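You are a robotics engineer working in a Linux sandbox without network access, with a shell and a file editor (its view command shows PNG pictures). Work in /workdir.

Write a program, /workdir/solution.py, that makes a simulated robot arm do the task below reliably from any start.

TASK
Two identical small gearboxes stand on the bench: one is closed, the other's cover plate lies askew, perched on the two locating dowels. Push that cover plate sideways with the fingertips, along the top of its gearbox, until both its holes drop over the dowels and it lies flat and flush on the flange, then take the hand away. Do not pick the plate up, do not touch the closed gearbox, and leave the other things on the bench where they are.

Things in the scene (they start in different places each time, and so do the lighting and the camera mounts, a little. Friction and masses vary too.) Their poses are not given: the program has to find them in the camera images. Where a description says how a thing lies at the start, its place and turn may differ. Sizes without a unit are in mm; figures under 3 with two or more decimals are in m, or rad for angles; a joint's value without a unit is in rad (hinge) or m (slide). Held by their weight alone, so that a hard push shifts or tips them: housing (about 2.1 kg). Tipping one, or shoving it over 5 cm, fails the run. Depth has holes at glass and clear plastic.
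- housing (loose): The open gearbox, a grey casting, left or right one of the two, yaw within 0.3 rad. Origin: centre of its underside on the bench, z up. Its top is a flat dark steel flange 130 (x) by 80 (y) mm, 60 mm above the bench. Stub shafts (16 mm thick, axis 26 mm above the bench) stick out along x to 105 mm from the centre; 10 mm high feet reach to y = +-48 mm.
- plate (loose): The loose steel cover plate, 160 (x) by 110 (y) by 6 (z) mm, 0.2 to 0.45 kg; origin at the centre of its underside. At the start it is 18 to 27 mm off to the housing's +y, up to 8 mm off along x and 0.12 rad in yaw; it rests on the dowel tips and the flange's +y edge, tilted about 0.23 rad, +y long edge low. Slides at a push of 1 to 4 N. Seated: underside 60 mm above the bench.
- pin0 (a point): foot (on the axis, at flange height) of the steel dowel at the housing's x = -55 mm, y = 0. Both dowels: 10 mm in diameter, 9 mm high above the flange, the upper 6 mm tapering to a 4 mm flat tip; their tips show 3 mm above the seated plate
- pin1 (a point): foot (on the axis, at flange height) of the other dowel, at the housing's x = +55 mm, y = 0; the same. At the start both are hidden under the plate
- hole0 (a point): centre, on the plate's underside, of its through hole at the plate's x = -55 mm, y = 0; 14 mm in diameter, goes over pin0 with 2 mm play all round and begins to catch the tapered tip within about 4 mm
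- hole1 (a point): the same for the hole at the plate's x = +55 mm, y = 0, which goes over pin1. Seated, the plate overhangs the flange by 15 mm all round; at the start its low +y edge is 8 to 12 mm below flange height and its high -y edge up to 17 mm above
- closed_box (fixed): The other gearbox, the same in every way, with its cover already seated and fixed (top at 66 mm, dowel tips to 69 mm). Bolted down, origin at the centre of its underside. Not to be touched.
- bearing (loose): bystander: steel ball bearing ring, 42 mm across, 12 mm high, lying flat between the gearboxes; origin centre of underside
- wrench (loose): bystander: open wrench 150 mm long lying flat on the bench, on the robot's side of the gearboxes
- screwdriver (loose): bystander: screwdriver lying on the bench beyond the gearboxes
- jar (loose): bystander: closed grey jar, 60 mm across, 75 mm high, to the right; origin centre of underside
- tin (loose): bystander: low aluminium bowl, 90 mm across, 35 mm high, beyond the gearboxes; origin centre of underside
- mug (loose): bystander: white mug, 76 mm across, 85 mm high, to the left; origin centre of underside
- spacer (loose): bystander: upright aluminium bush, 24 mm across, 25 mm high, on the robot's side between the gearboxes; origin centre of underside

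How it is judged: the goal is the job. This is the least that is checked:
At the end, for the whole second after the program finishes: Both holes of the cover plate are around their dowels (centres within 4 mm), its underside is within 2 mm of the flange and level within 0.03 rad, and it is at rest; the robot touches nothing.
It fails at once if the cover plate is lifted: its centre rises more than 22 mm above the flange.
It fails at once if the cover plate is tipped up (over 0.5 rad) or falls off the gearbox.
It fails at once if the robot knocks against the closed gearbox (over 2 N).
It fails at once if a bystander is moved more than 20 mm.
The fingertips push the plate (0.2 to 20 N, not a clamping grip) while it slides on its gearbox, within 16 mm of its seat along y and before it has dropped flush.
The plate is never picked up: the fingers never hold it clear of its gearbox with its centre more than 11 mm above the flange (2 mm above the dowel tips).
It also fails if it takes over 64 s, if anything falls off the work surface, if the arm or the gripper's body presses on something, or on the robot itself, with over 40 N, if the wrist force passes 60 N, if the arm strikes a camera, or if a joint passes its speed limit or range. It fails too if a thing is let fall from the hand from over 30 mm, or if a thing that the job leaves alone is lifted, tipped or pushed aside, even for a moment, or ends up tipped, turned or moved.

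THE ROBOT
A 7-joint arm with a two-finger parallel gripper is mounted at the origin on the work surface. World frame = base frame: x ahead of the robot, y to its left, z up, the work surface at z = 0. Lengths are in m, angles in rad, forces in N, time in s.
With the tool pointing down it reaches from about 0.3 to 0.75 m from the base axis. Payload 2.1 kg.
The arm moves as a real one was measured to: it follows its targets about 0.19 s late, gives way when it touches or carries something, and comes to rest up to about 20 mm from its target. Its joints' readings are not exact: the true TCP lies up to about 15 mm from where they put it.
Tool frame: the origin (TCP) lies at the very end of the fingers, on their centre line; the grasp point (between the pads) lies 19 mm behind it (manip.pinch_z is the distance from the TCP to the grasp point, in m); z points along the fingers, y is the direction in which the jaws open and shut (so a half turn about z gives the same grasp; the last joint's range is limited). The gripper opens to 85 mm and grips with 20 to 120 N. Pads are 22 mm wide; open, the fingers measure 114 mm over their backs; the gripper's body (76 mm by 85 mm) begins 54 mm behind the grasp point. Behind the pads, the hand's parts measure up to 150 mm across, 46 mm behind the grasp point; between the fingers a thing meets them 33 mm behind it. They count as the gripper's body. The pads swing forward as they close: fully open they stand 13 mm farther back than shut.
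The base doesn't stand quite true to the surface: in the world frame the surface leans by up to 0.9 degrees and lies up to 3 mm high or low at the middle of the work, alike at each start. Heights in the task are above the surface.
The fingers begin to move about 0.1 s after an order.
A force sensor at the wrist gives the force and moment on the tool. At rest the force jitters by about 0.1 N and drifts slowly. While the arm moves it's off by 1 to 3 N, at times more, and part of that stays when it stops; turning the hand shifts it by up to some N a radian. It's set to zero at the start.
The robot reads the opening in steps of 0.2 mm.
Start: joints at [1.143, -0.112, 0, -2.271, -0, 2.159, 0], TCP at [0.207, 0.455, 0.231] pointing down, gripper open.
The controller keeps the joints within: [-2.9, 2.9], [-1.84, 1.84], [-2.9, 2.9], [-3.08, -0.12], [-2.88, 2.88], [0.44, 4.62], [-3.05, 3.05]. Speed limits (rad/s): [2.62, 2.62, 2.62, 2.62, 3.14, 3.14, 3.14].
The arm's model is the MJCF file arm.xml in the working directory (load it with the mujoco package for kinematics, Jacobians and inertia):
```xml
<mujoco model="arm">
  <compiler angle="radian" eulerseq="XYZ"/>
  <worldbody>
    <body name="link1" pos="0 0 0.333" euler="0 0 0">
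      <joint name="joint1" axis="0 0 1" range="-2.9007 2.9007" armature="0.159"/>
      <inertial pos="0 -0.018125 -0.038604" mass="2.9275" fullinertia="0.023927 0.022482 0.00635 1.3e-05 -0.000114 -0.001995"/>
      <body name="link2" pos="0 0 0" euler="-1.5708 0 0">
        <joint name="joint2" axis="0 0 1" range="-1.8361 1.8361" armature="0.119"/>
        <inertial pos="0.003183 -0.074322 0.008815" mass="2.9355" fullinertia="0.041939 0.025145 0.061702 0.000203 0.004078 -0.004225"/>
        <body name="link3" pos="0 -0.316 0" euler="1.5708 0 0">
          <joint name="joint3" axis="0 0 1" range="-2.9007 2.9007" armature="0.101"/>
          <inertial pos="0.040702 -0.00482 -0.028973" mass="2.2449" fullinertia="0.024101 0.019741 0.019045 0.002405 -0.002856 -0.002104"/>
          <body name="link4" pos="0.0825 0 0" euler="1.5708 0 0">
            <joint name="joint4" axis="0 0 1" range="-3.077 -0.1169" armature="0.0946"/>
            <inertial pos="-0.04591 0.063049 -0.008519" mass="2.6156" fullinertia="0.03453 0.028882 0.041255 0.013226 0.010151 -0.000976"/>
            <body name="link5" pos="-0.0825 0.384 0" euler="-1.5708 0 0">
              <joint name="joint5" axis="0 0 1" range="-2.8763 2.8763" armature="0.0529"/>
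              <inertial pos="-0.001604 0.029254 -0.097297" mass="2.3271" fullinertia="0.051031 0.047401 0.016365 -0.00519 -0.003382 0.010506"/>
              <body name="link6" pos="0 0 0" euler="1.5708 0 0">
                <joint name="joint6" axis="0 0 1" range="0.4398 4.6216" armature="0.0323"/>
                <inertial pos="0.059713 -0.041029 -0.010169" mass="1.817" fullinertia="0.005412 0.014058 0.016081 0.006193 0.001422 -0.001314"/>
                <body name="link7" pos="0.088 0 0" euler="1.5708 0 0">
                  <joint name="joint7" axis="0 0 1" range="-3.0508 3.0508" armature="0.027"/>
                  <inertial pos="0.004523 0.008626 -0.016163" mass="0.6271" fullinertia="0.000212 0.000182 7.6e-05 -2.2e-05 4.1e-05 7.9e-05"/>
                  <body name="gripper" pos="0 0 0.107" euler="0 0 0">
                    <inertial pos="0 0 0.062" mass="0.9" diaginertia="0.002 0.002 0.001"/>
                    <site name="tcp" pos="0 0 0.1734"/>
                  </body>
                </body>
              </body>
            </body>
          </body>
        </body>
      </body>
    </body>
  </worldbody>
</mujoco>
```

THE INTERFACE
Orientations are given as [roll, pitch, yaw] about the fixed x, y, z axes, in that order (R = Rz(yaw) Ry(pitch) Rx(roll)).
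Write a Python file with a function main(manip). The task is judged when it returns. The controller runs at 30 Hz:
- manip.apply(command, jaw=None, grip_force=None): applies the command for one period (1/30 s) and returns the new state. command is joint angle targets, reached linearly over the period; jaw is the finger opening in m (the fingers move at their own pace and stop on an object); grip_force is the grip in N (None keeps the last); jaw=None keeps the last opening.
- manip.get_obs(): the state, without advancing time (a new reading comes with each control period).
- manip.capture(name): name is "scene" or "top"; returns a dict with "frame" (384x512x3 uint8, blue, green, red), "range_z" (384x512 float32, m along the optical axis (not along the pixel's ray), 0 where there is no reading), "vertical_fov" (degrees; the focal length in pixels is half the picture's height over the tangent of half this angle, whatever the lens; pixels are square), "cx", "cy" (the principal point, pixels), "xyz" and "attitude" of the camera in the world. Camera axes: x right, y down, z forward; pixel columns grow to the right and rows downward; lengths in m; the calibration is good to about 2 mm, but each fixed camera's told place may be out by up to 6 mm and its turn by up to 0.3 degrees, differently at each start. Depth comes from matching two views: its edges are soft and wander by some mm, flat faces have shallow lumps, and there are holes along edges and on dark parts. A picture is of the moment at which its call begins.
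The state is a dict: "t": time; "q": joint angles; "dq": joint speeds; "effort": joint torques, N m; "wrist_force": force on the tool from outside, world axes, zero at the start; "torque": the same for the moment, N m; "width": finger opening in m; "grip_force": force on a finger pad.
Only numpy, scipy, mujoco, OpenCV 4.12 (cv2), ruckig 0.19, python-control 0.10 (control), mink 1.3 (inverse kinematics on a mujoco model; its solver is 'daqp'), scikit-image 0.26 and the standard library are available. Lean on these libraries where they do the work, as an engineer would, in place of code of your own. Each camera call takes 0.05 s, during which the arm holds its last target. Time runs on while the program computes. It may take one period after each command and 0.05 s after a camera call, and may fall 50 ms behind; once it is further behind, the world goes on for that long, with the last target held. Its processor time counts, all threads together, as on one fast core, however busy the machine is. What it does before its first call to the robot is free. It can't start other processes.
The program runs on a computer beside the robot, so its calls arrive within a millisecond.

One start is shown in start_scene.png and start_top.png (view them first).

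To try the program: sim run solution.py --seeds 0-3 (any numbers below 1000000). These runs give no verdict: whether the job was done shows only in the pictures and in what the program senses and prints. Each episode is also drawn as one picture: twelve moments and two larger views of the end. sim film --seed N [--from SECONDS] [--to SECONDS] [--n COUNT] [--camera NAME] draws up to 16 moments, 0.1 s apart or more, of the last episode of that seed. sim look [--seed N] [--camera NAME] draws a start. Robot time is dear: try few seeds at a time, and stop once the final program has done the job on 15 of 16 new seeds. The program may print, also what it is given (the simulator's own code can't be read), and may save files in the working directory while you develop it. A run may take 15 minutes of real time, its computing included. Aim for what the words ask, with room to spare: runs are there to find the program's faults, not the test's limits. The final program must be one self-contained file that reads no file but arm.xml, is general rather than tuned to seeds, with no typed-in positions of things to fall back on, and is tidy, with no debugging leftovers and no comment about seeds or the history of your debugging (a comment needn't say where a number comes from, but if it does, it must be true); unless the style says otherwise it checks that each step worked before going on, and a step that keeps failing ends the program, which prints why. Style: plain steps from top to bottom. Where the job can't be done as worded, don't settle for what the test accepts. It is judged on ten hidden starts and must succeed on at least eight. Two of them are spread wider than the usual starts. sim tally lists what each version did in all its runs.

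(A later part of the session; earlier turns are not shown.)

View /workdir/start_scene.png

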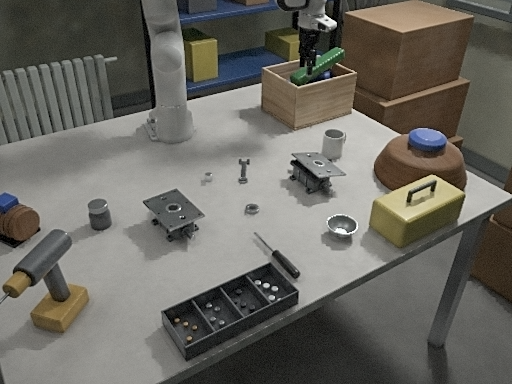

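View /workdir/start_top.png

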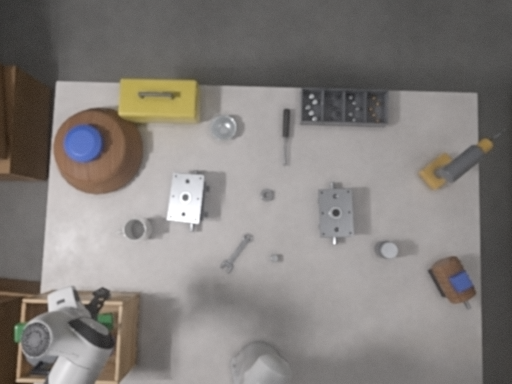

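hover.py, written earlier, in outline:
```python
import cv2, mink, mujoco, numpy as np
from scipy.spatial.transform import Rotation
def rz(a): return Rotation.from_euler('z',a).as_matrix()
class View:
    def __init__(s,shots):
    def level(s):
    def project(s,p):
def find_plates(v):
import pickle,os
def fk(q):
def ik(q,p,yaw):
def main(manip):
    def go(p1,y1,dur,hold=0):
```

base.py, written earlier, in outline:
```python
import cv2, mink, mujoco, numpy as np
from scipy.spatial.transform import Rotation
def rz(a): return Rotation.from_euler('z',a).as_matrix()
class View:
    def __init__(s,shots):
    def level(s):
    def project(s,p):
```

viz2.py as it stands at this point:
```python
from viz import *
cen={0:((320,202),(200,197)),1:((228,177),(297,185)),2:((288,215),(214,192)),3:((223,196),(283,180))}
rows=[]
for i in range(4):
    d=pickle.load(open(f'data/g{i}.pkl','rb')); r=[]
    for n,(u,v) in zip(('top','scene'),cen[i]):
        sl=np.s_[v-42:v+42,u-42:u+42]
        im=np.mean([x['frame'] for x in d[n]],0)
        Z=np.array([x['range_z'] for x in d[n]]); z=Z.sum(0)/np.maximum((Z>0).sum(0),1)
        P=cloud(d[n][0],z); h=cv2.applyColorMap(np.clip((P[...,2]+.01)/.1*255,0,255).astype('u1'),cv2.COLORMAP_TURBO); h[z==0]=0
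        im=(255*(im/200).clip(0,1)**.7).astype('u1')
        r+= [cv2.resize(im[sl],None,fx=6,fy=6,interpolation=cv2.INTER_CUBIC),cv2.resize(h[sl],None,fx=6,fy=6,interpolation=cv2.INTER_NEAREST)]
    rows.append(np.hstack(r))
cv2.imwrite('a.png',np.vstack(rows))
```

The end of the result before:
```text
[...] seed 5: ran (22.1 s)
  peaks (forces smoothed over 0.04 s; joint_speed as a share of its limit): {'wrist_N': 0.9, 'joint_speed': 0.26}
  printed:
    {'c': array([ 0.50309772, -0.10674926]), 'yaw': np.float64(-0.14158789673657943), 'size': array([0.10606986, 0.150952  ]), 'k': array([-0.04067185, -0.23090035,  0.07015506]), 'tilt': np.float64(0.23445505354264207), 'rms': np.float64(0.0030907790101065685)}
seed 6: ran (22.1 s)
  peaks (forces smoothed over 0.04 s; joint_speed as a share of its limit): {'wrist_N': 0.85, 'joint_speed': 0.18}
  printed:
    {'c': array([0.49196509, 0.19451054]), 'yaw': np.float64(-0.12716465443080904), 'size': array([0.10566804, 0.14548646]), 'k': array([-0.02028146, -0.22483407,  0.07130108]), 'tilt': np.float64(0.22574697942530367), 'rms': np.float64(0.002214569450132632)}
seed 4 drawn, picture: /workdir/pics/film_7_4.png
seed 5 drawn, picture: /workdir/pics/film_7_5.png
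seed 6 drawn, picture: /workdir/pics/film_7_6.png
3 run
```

```bash
cd /workdir; cat > v3.py <<'E'
from hover import *
import matplotlib; matplotlib.use('Agg'); import matplotlib.pyplot as plt
fig,ax=plt.subplots(3,3,figsize=(18,12)); rows=[]
for j,i in enumerate((4,5,6)):
    d=pickle.load(open(f'data/g{i}.pkl','rb'))
    t=np.array([o['t'] for q,o in d['log']]); pc=np.array([fk(q)[0] for q,o in d['log']]); pm=np.array([fk(o['q'])[0] for q,o in d['log']])
    m=t>4.5
    ax[j,0].plot(t[m],(pm-pc)[m]*1e3); ax[j,1].plot(t[m],(pm[m]-pc[m][0])*1e3);ax[j,1].plot(t[m],(pc[m]-pc[m][0])*1e3,'--'); ax[j,2].plot(t,[o['wrist_force'] for q,o in d['log']])
    q,o=d['log'][-1]; print(o['q']-q, Rotation.from_matrix(fk(o['q'])[1]@fk(q)[1].T).as_rotvec())
    h=d['h'][0]; r=[]; p,R=fk(h['obs']['q'])
    for n in('top','scene'):
        v=View(h[n]); u,w=v.project(p).astype(int); sl=np.s_[w-50:w+34,u-42:u+42]
        im=cv2.resize((255*(v.grey[sl]/200).clip(0,1)**.6).astype('u1'),None,fx=6,fy=6,interpolation=cv2.INTER_CUBIC); im=cv2.cvtColor(im,8)
        for s in(-1,1):
            a=(v.project(p+R@[0,s*.0425,-.013])-[u-42,w-50]+.5)*6; cv2.circle(im,a.astype(int),3,(0,0,255),-1)
        hh=cv2.applyColorMap(np.clip(np.nan_to_num(v.P[...,2])/.3*255,0,255).astype('u1'),cv2.COLORMAP_TURBO); hh[np.isnan(v.P[...,2])]=0
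        r+=[im,cv2.resize(hh[sl],None,fx=6,fy=6,interpolation=0)]
    rows.append(np.hstack(r))
cv2.imwrite('a.png',np.vstack(rows)); plt.tight_layout(); plt.savefig('b.png',dpi=80)
E
python3 v3.py
```

View /workdir/pics/film_7_5.png

View /workdir/a.png

View /workdir/b.png

```text
[-0.01834257  0.03390402  0.01554911  0.02740764  0.01341465 -0.02331421
  0.00720735] [-0.00527338  0.02609906 -0.01692287]
[-0.01079299  0.03599718  0.01265274  0.02036683  0.02053298 -0.02393711
 -0.00205941] [-0.00659694  0.02794933 -0.01000172]
[-0.01317919  0.03320116  0.00908004  0.02612682  0.01006089 -0.02298021
  0.00456443] [-0.01370098  0.02446139 -0.01456642]
```

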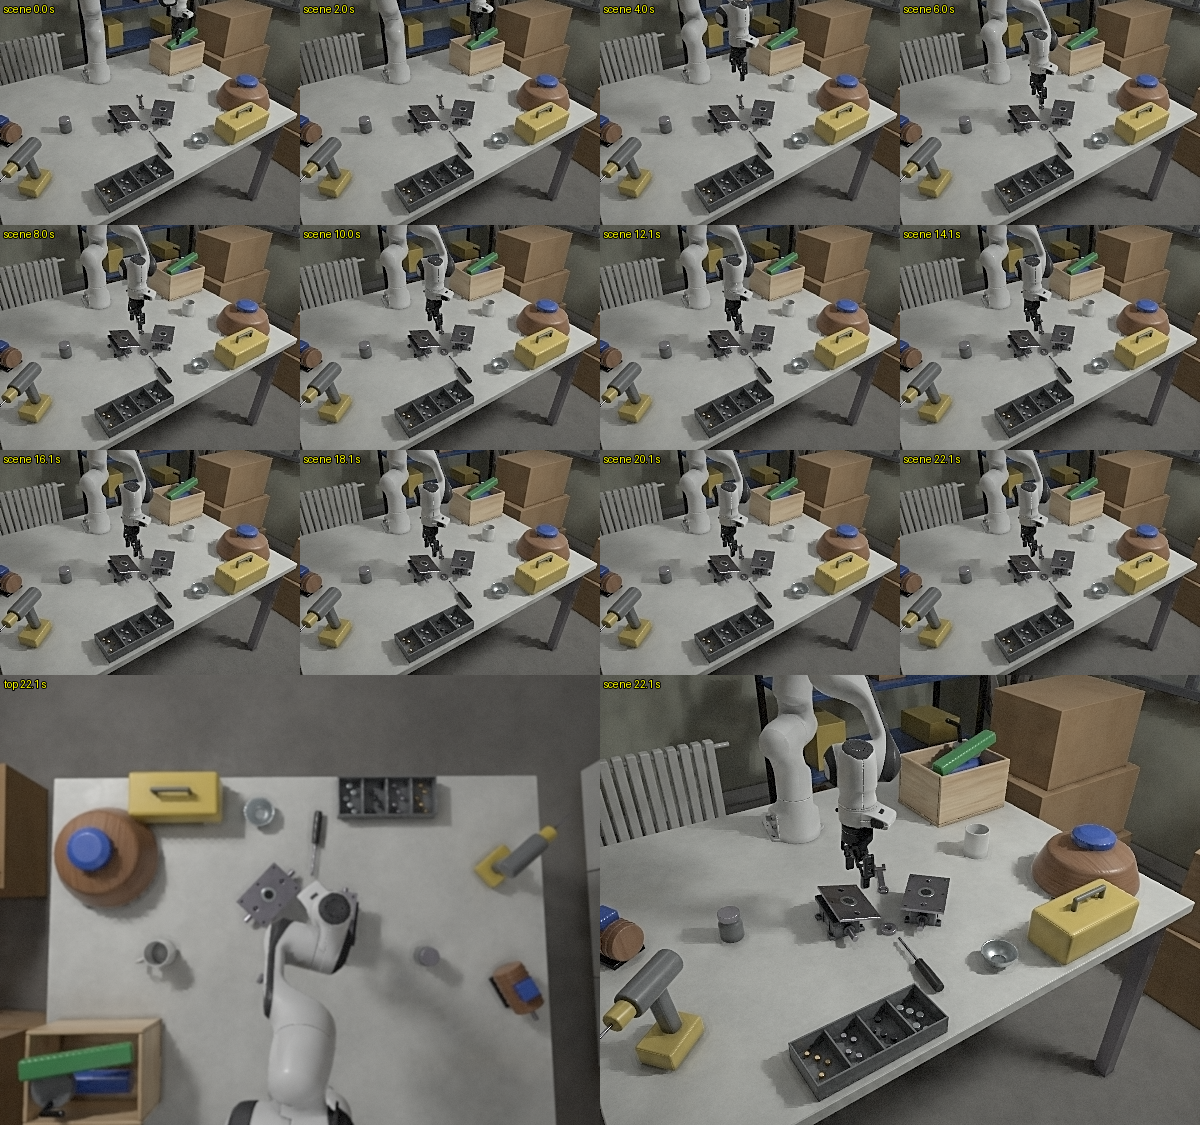

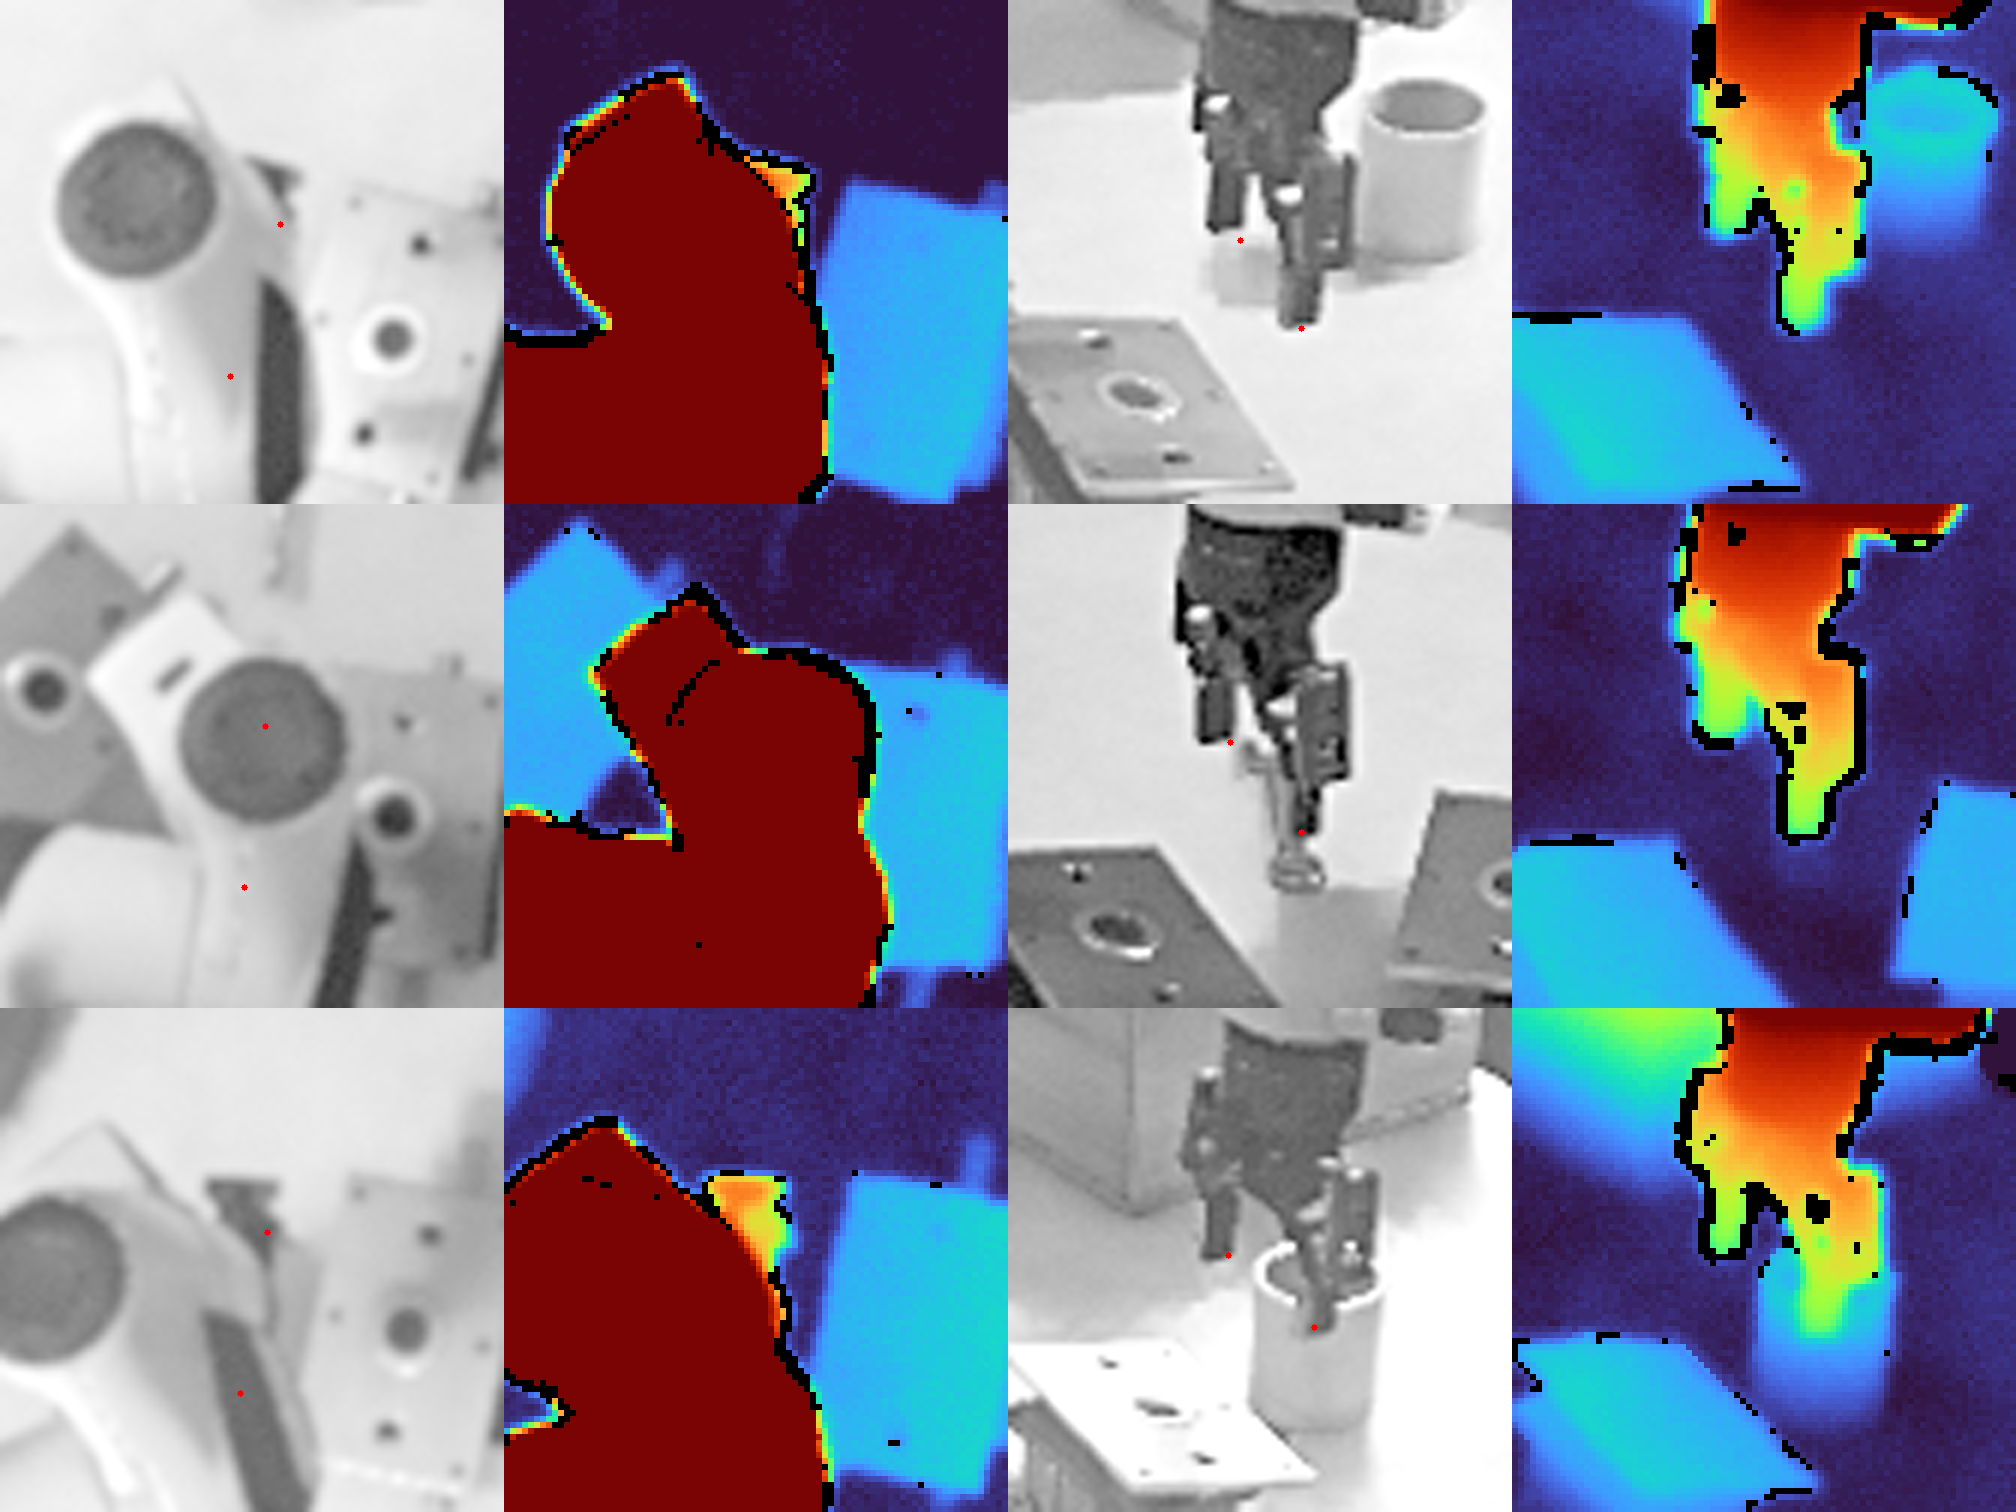

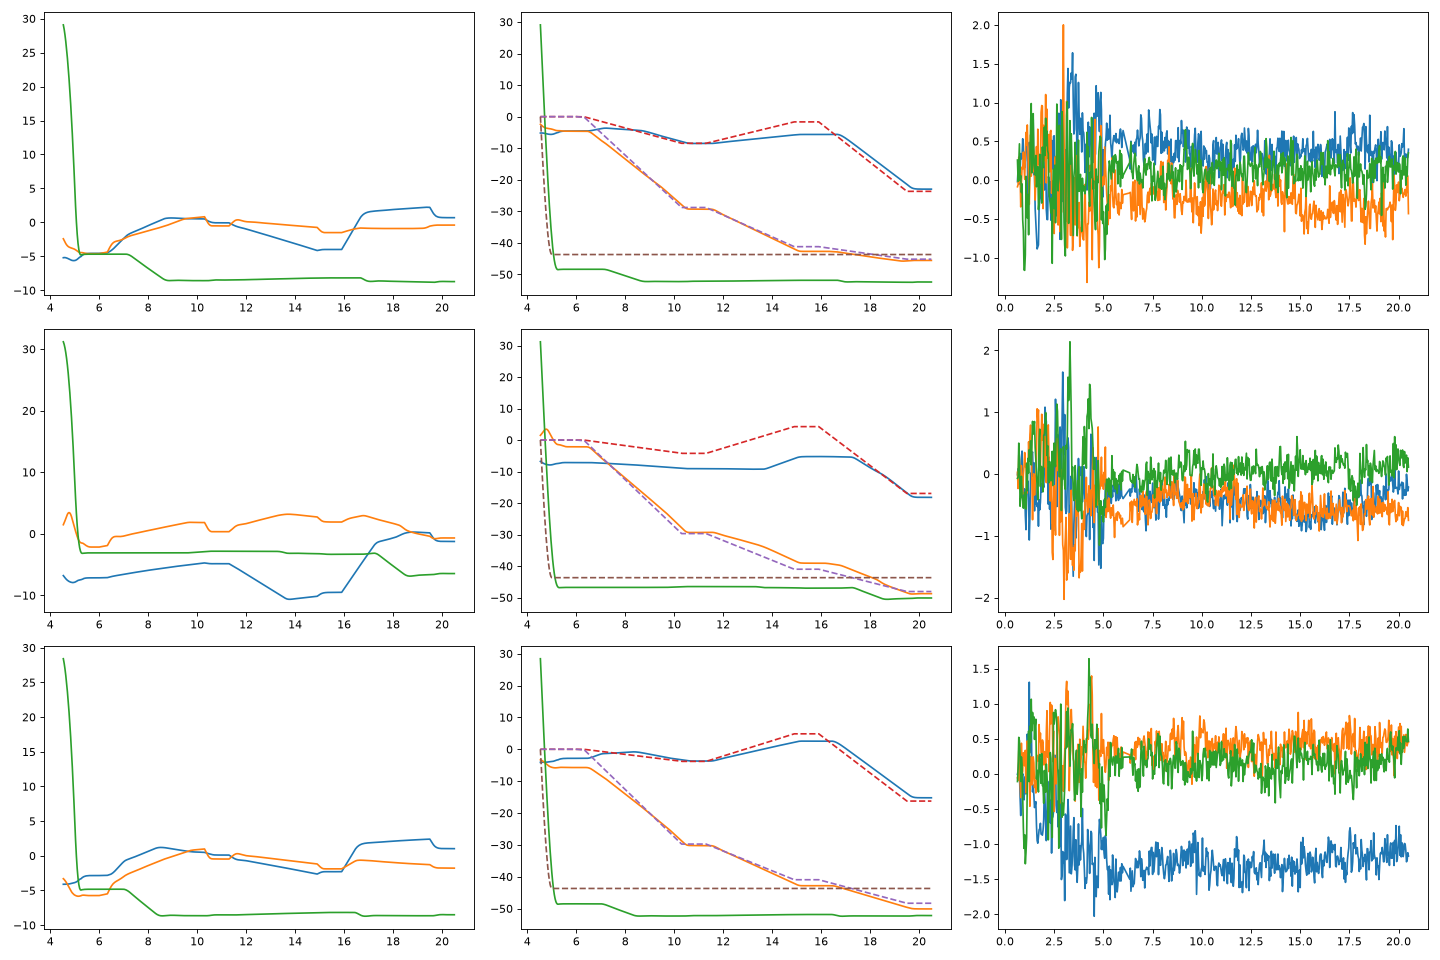

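```bash
cd /workdir; cat > geo.py <<'E'
from base import *
import pickle,glob
from scipy.optimize import least_squares
from scipy.ndimage import map_coordinates as mc, gaussian_filter as gf
np.set_printoptions(precision=4,suppress=True,linewidth=150)
def rect(v,pose,z,ext=(.12,.08),res=.0005,img=None):
    X,Y=np.meshgrid(np.arange(-ext[0],ext[0]+1e-9,res),np.arange(-ext[1],ext[1]+1e-9,res))
    P=np.stack([X,Y,np.full_like(X,z)],-1)@rz(pose[2]).T+[pose[0],pose[1],0]
    u=v.project(P); return mc(v.grey if img is None else img,[u[...,1],u[...,0]],order=3 if img is None else 1)
def blobfit(v,pose,z=.066):
    g=gf(v.grey,.8)-gf(v.grey,2)
    pts=np.array([[0,0],[.055,0],[-.055,0]]+[[a*.07,b*.045] for a in(-1,0,1) for b in(-1,1)])
    from scipy.optimize import minimize
    from scipy.ndimage import spline_filter
    g=spline_filter(g)
    def f(p):
        p=p*[.01,.01,.1]
        u=v.project(np.c_[pts,np.full(9,z)]@rz(p[2]).T+[p[0],p[1],0]); return mc(g,u.T[::-1],prefilter=False).sum()
    p0=np.array(pose)/[.01,.01,.1]
    c=[p0+[a,b,0] for a in np.arange(-2,2.1,.2) for b in np.arange(-2,2.1,.2)]
    p0=min(c,key=f)
    return minimize(f,p0,method='Nelder-Mead',options=dict(initial_simplex=np.r_[[p0],p0+np.eye(3)*.1])).x*[.01,.01,.1]
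if __name__=='__main__':
    A=[];S=[]
    for f in sorted(glob.glob('data/g*.pkl')):
        d=pickle.load(open(f,'rb')); v=View(d['top']).level(); s=View(d['scene']).level()
        c=find_plates(v)[1]; p=blobfit(v,[*c['c'],c['yaw']]); ps=blobfit(s,p); print(c['c'],c['yaw'],p,ps-p)
        A.append(rect(v,p,.066)); S.append(rect(s,ps,.066))
    A=[a/a[100:220,150:330].mean()*128 for a in A]; S=[a/a[100:220,150:330].mean()*100 for a in S]
    cv2.imwrite('a.png',np.vstack([np.hstack(A[:4]),np.hstack(A[4:]+[np.mean(A,0)]),np.hstack(S[:4]),np.hstack(S[4:]+[np.mean(S,0)])]))
    m=np.mean(A,0); print(m[160,240:420:2].round()); print(m[250,340:420:2].round()); print(m[220:290:2,380].round());print(m[220:290:2,240].round());print(m[220:290:2,310].round())
E
python3 geo.py
```

View /workdir/a.png

```text
[0.5877 0.0573] 0.004304094669481026 [ 0.5885  0.0584 -0.0057] [-0.0016  0.0005  0.0046]
[ 0.503  -0.2685] -0.8587203532593283 [ 0.5044 -0.2676 -0.8391] [-0.0048 -0.0001  0.0109]
[0.5609 0.2331] -0.2190441046424462 [ 0.5595  0.2342 -0.2405] [ 0.0025 -0.0141  0.0153]
[ 0.5149 -0.1298] -0.21140341207930685 [ 0.5149 -0.1298 -0.18  ] [-0.0101 -0.0009  0.0135]
[ 0.6698 -0.1069] -0.18323473858984846 [ 0.6719 -0.1069 -0.1133] [-0.0014 -0.0008  0.008 ]
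[0.5745 0.0889] -0.7547339142218474 [ 0.5774  0.0885 -0.7696] [-0.0033 -0.0088 -0.0006]
[ 0.465  -0.1387] 0.18891126891916343 [ 0.4646 -0.138   0.1591] [0.0037 0.0004 0.0025]
[ 39.  39.  39.  39.  39.  39.  40.  44.  50.  60.  72.  86. 101. 114. 126. 135. 141. 145. 146. 145. 143. 140. 137. 133. 131. 129. 129. 128. 128.
 129. 129. 130. 130. 130. 130. 130. 130. 130. 130. 130. 130. 130. 129. 127. 124. 119. 113. 107. 100.  95.  92.  90.  91.  91.  92.  91.  89.  87.
  86.  87.  90.  95. 103. 110. 117. 122. 125. 128. 129. 129. 129. 129. 129. 129. 129. 130. 130. 131. 131. 131. 131. 130. 129. 128. 127. 127. 128.
 128. 129. 130.]
[129. 129. 129. 129. 129. 129. 129. 128. 127. 126. 124. 122. 118. 114. 109. 104.  99.  96.  96.  97. 100. 104. 109. 114. 119. 124. 128. 134. 139.
 145. 151. 157. 161. 165. 167. 169. 170. 170. 170. 171.]
[126. 126. 126. 125. 125. 125. 123. 121. 117. 113. 108. 104. 100.  98.  98. 100. 103. 107. 112. 117. 122. 127. 132. 138. 143. 148. 152. 155. 158.
 160. 161. 162. 162. 162. 162.]
[131. 132. 132. 132. 132. 130. 128. 125. 120. 115. 109. 103.  98.  96.  96.  99. 103. 109. 115. 121. 127. 132. 137. 142. 147. 152. 156. 159. 161.
 162. 163. 163. 163. 163. 162.]
[131. 131. 132. 132. 132. 132. 132. 132. 132. 132. 132. 132. 132. 132. 131. 131. 131. 131. 131. 132. 133. 136. 139. 143. 148. 153. 157. 161. 164.
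 166. 167. 168. 168. 169. 169.]
[ WARN:0@1.460] global loadsave.cpp:1063 imwrite_ Unsupported depth image for selected encoder is fallbacked to CV_8U.
```

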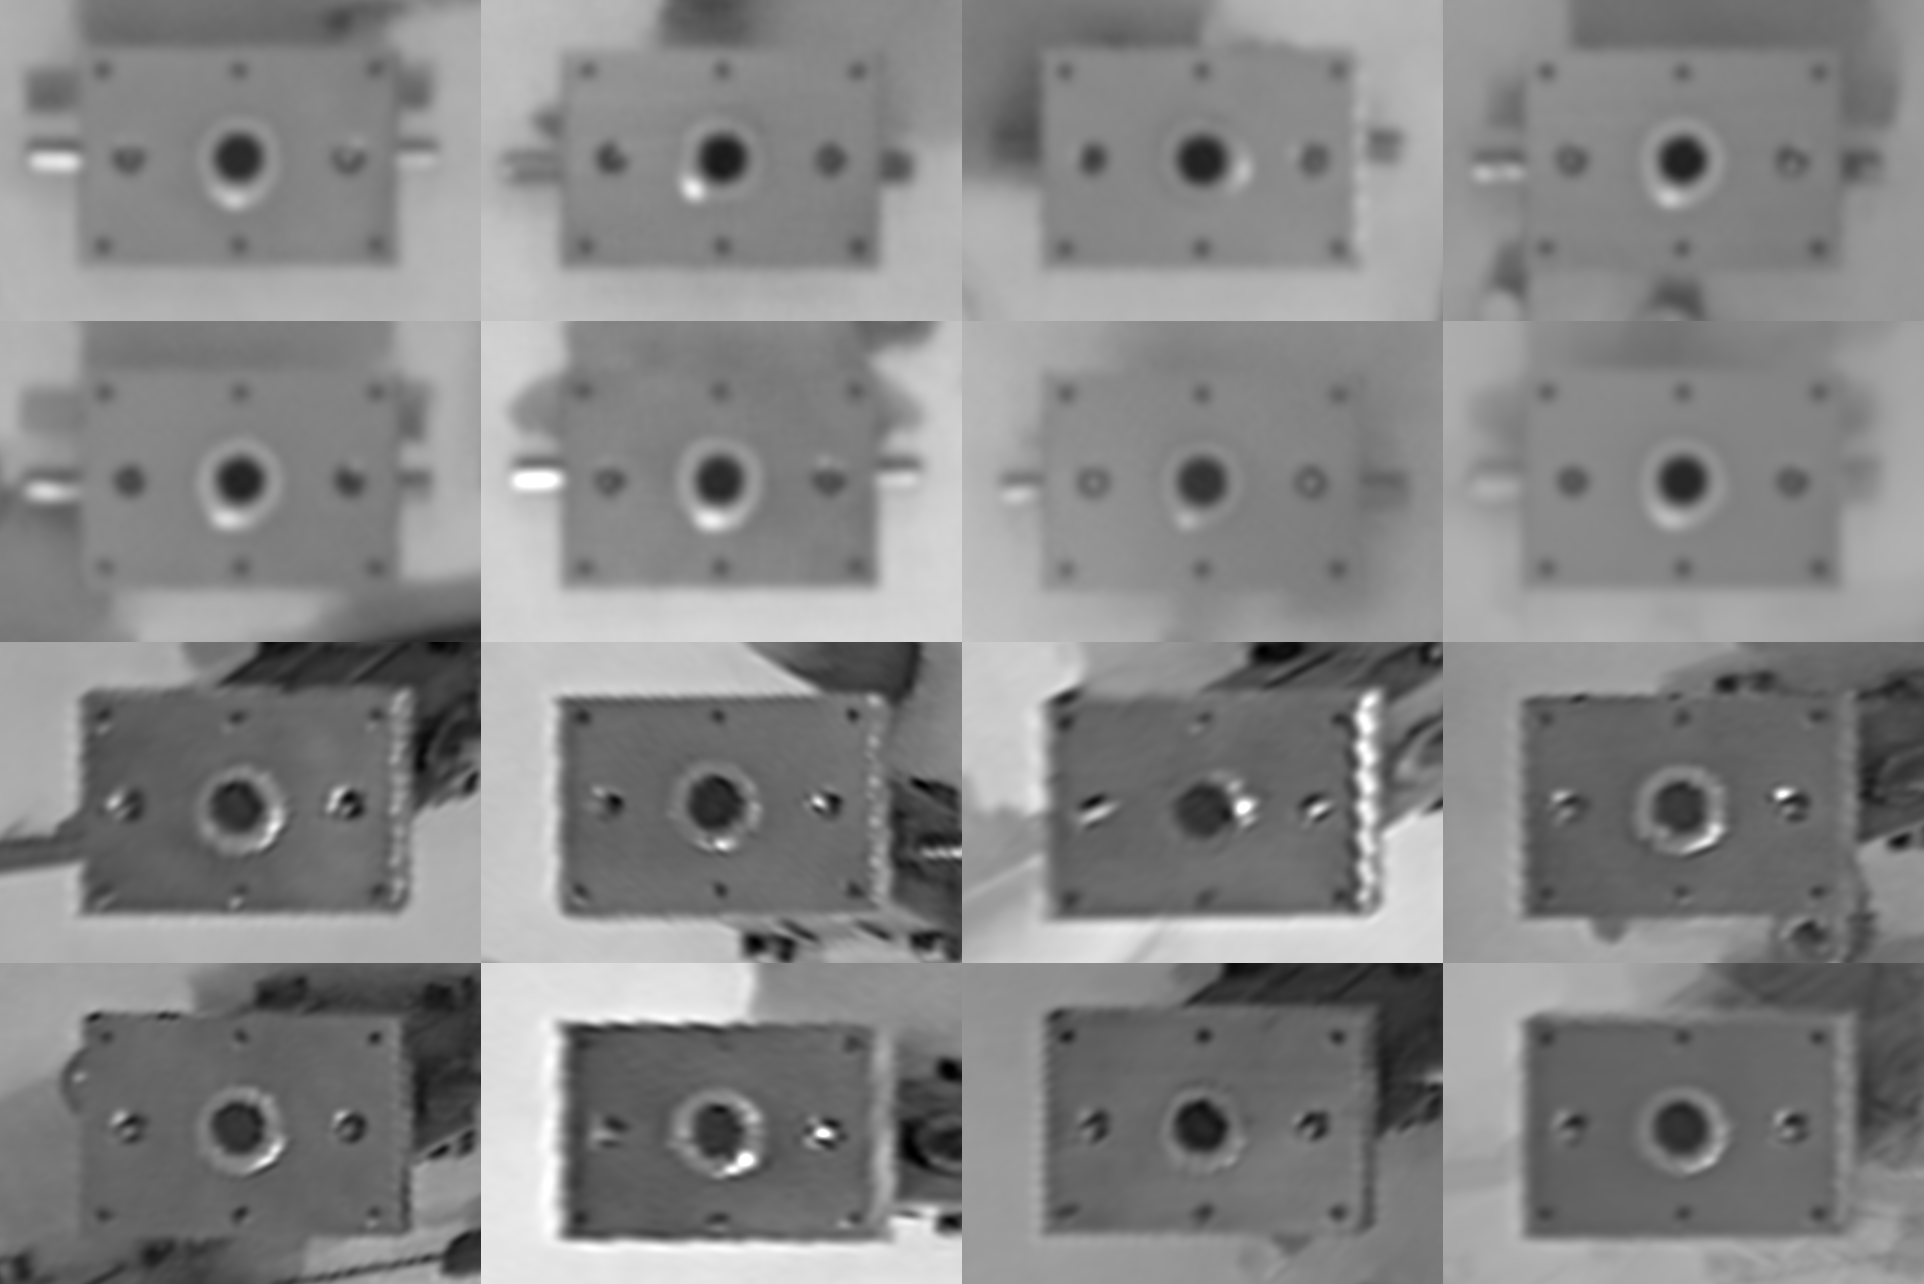

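```bash
cd /workdir; cat > geo2.py <<'E'
from geo import *
from scipy.optimize import minimize
from scipy.ndimage import spline_filter
def plate_T(p,hy,dy):
    R=rz(hy)@Rotation.from_euler('x',-.2326).as_matrix()@rz(p[2]-hy)
    return R,np.array([p[0],p[1],.06+(.04-dy)*.2368])
def fitp(v,pose,hy,dy):
    g=spline_filter(gf(v.grey,.8)-gf(v.grey,2))
    pts=np.array([[0,0],[.055,0],[-.055,0]]+[[a*.068,b*.044] for a in(-1,0,1) for b in(-1,1)])
    def f(p):
        R,t=plate_T(p*[.01,.01,.1],hy,dy)
        return mc(g,v.project(np.c_[pts,np.full(9,.006)]@R.T+t).T[::-1],prefilter=False).sum()
    p0=np.array(pose)/[.01,.01,.1]
    p0=min([p0+[a,b,0] for a in np.arange(-2,2.1,.2) for b in np.arange(-2,2.1,.2)],key=f)
    return minimize(f,p0,method='Nelder-Mead',options=dict(initial_simplex=np.r_[[p0],p0+np.eye(3)*.1])).x*[.01,.01,.1]
if __name__=='__main__':
    T=[]
    for f in sorted(glob.glob('data/g*.pkl')):
        d=pickle.load(open(f,'rb')); v=View(d['top']).level(); s=View(d['scene']).level()
        c=find_plates(v)[0]; p=fitp(v,[*c['c'],c['yaw']],c['yaw'],.022); ps=fitp(s,p,p[2],.022); print(p,ps-p)
        u,w=s.project(np.r_[ps[:2],.05]).astype(int)
        im=s.grey[w-28:w+36,u-38:u+30]; im=cv2.resize((255*(im/200).clip(0,1)**.55).astype('u1'),None,fx=7,fy=7,interpolation=0)
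        T.append(im)
    T.append(T[0]*0)
    cv2.imwrite('a.png',np.vstack([np.hstack(T[:4]),np.hstack(T[4:])]))
E
python3 geo2.py
```

View /workdir/a.png

```text
[ 0.5082 -0.1829  0.0329] [-0.0019  0.0021  0.0085]
[ 0.6093  0.0999 -0.2607] [-0.0049  0.0015  0.005 ]
[ 0.4756 -0.0819  0.2294] [ 0.0072 -0.009  -0.0046]
[ 0.5464  0.1121 -0.2095] [-0.0074  0.0006 -0.0082]
[ 0.5523  0.0769 -0.2715] [ 0.0005 -0.0015 -0.0114]
[ 0.5037 -0.1024 -0.1474] [ 0.0041 -0.0072 -0.0052]
[ 0.4921  0.1997 -0.1882] [0.0032 0.0019 0.0033]
```

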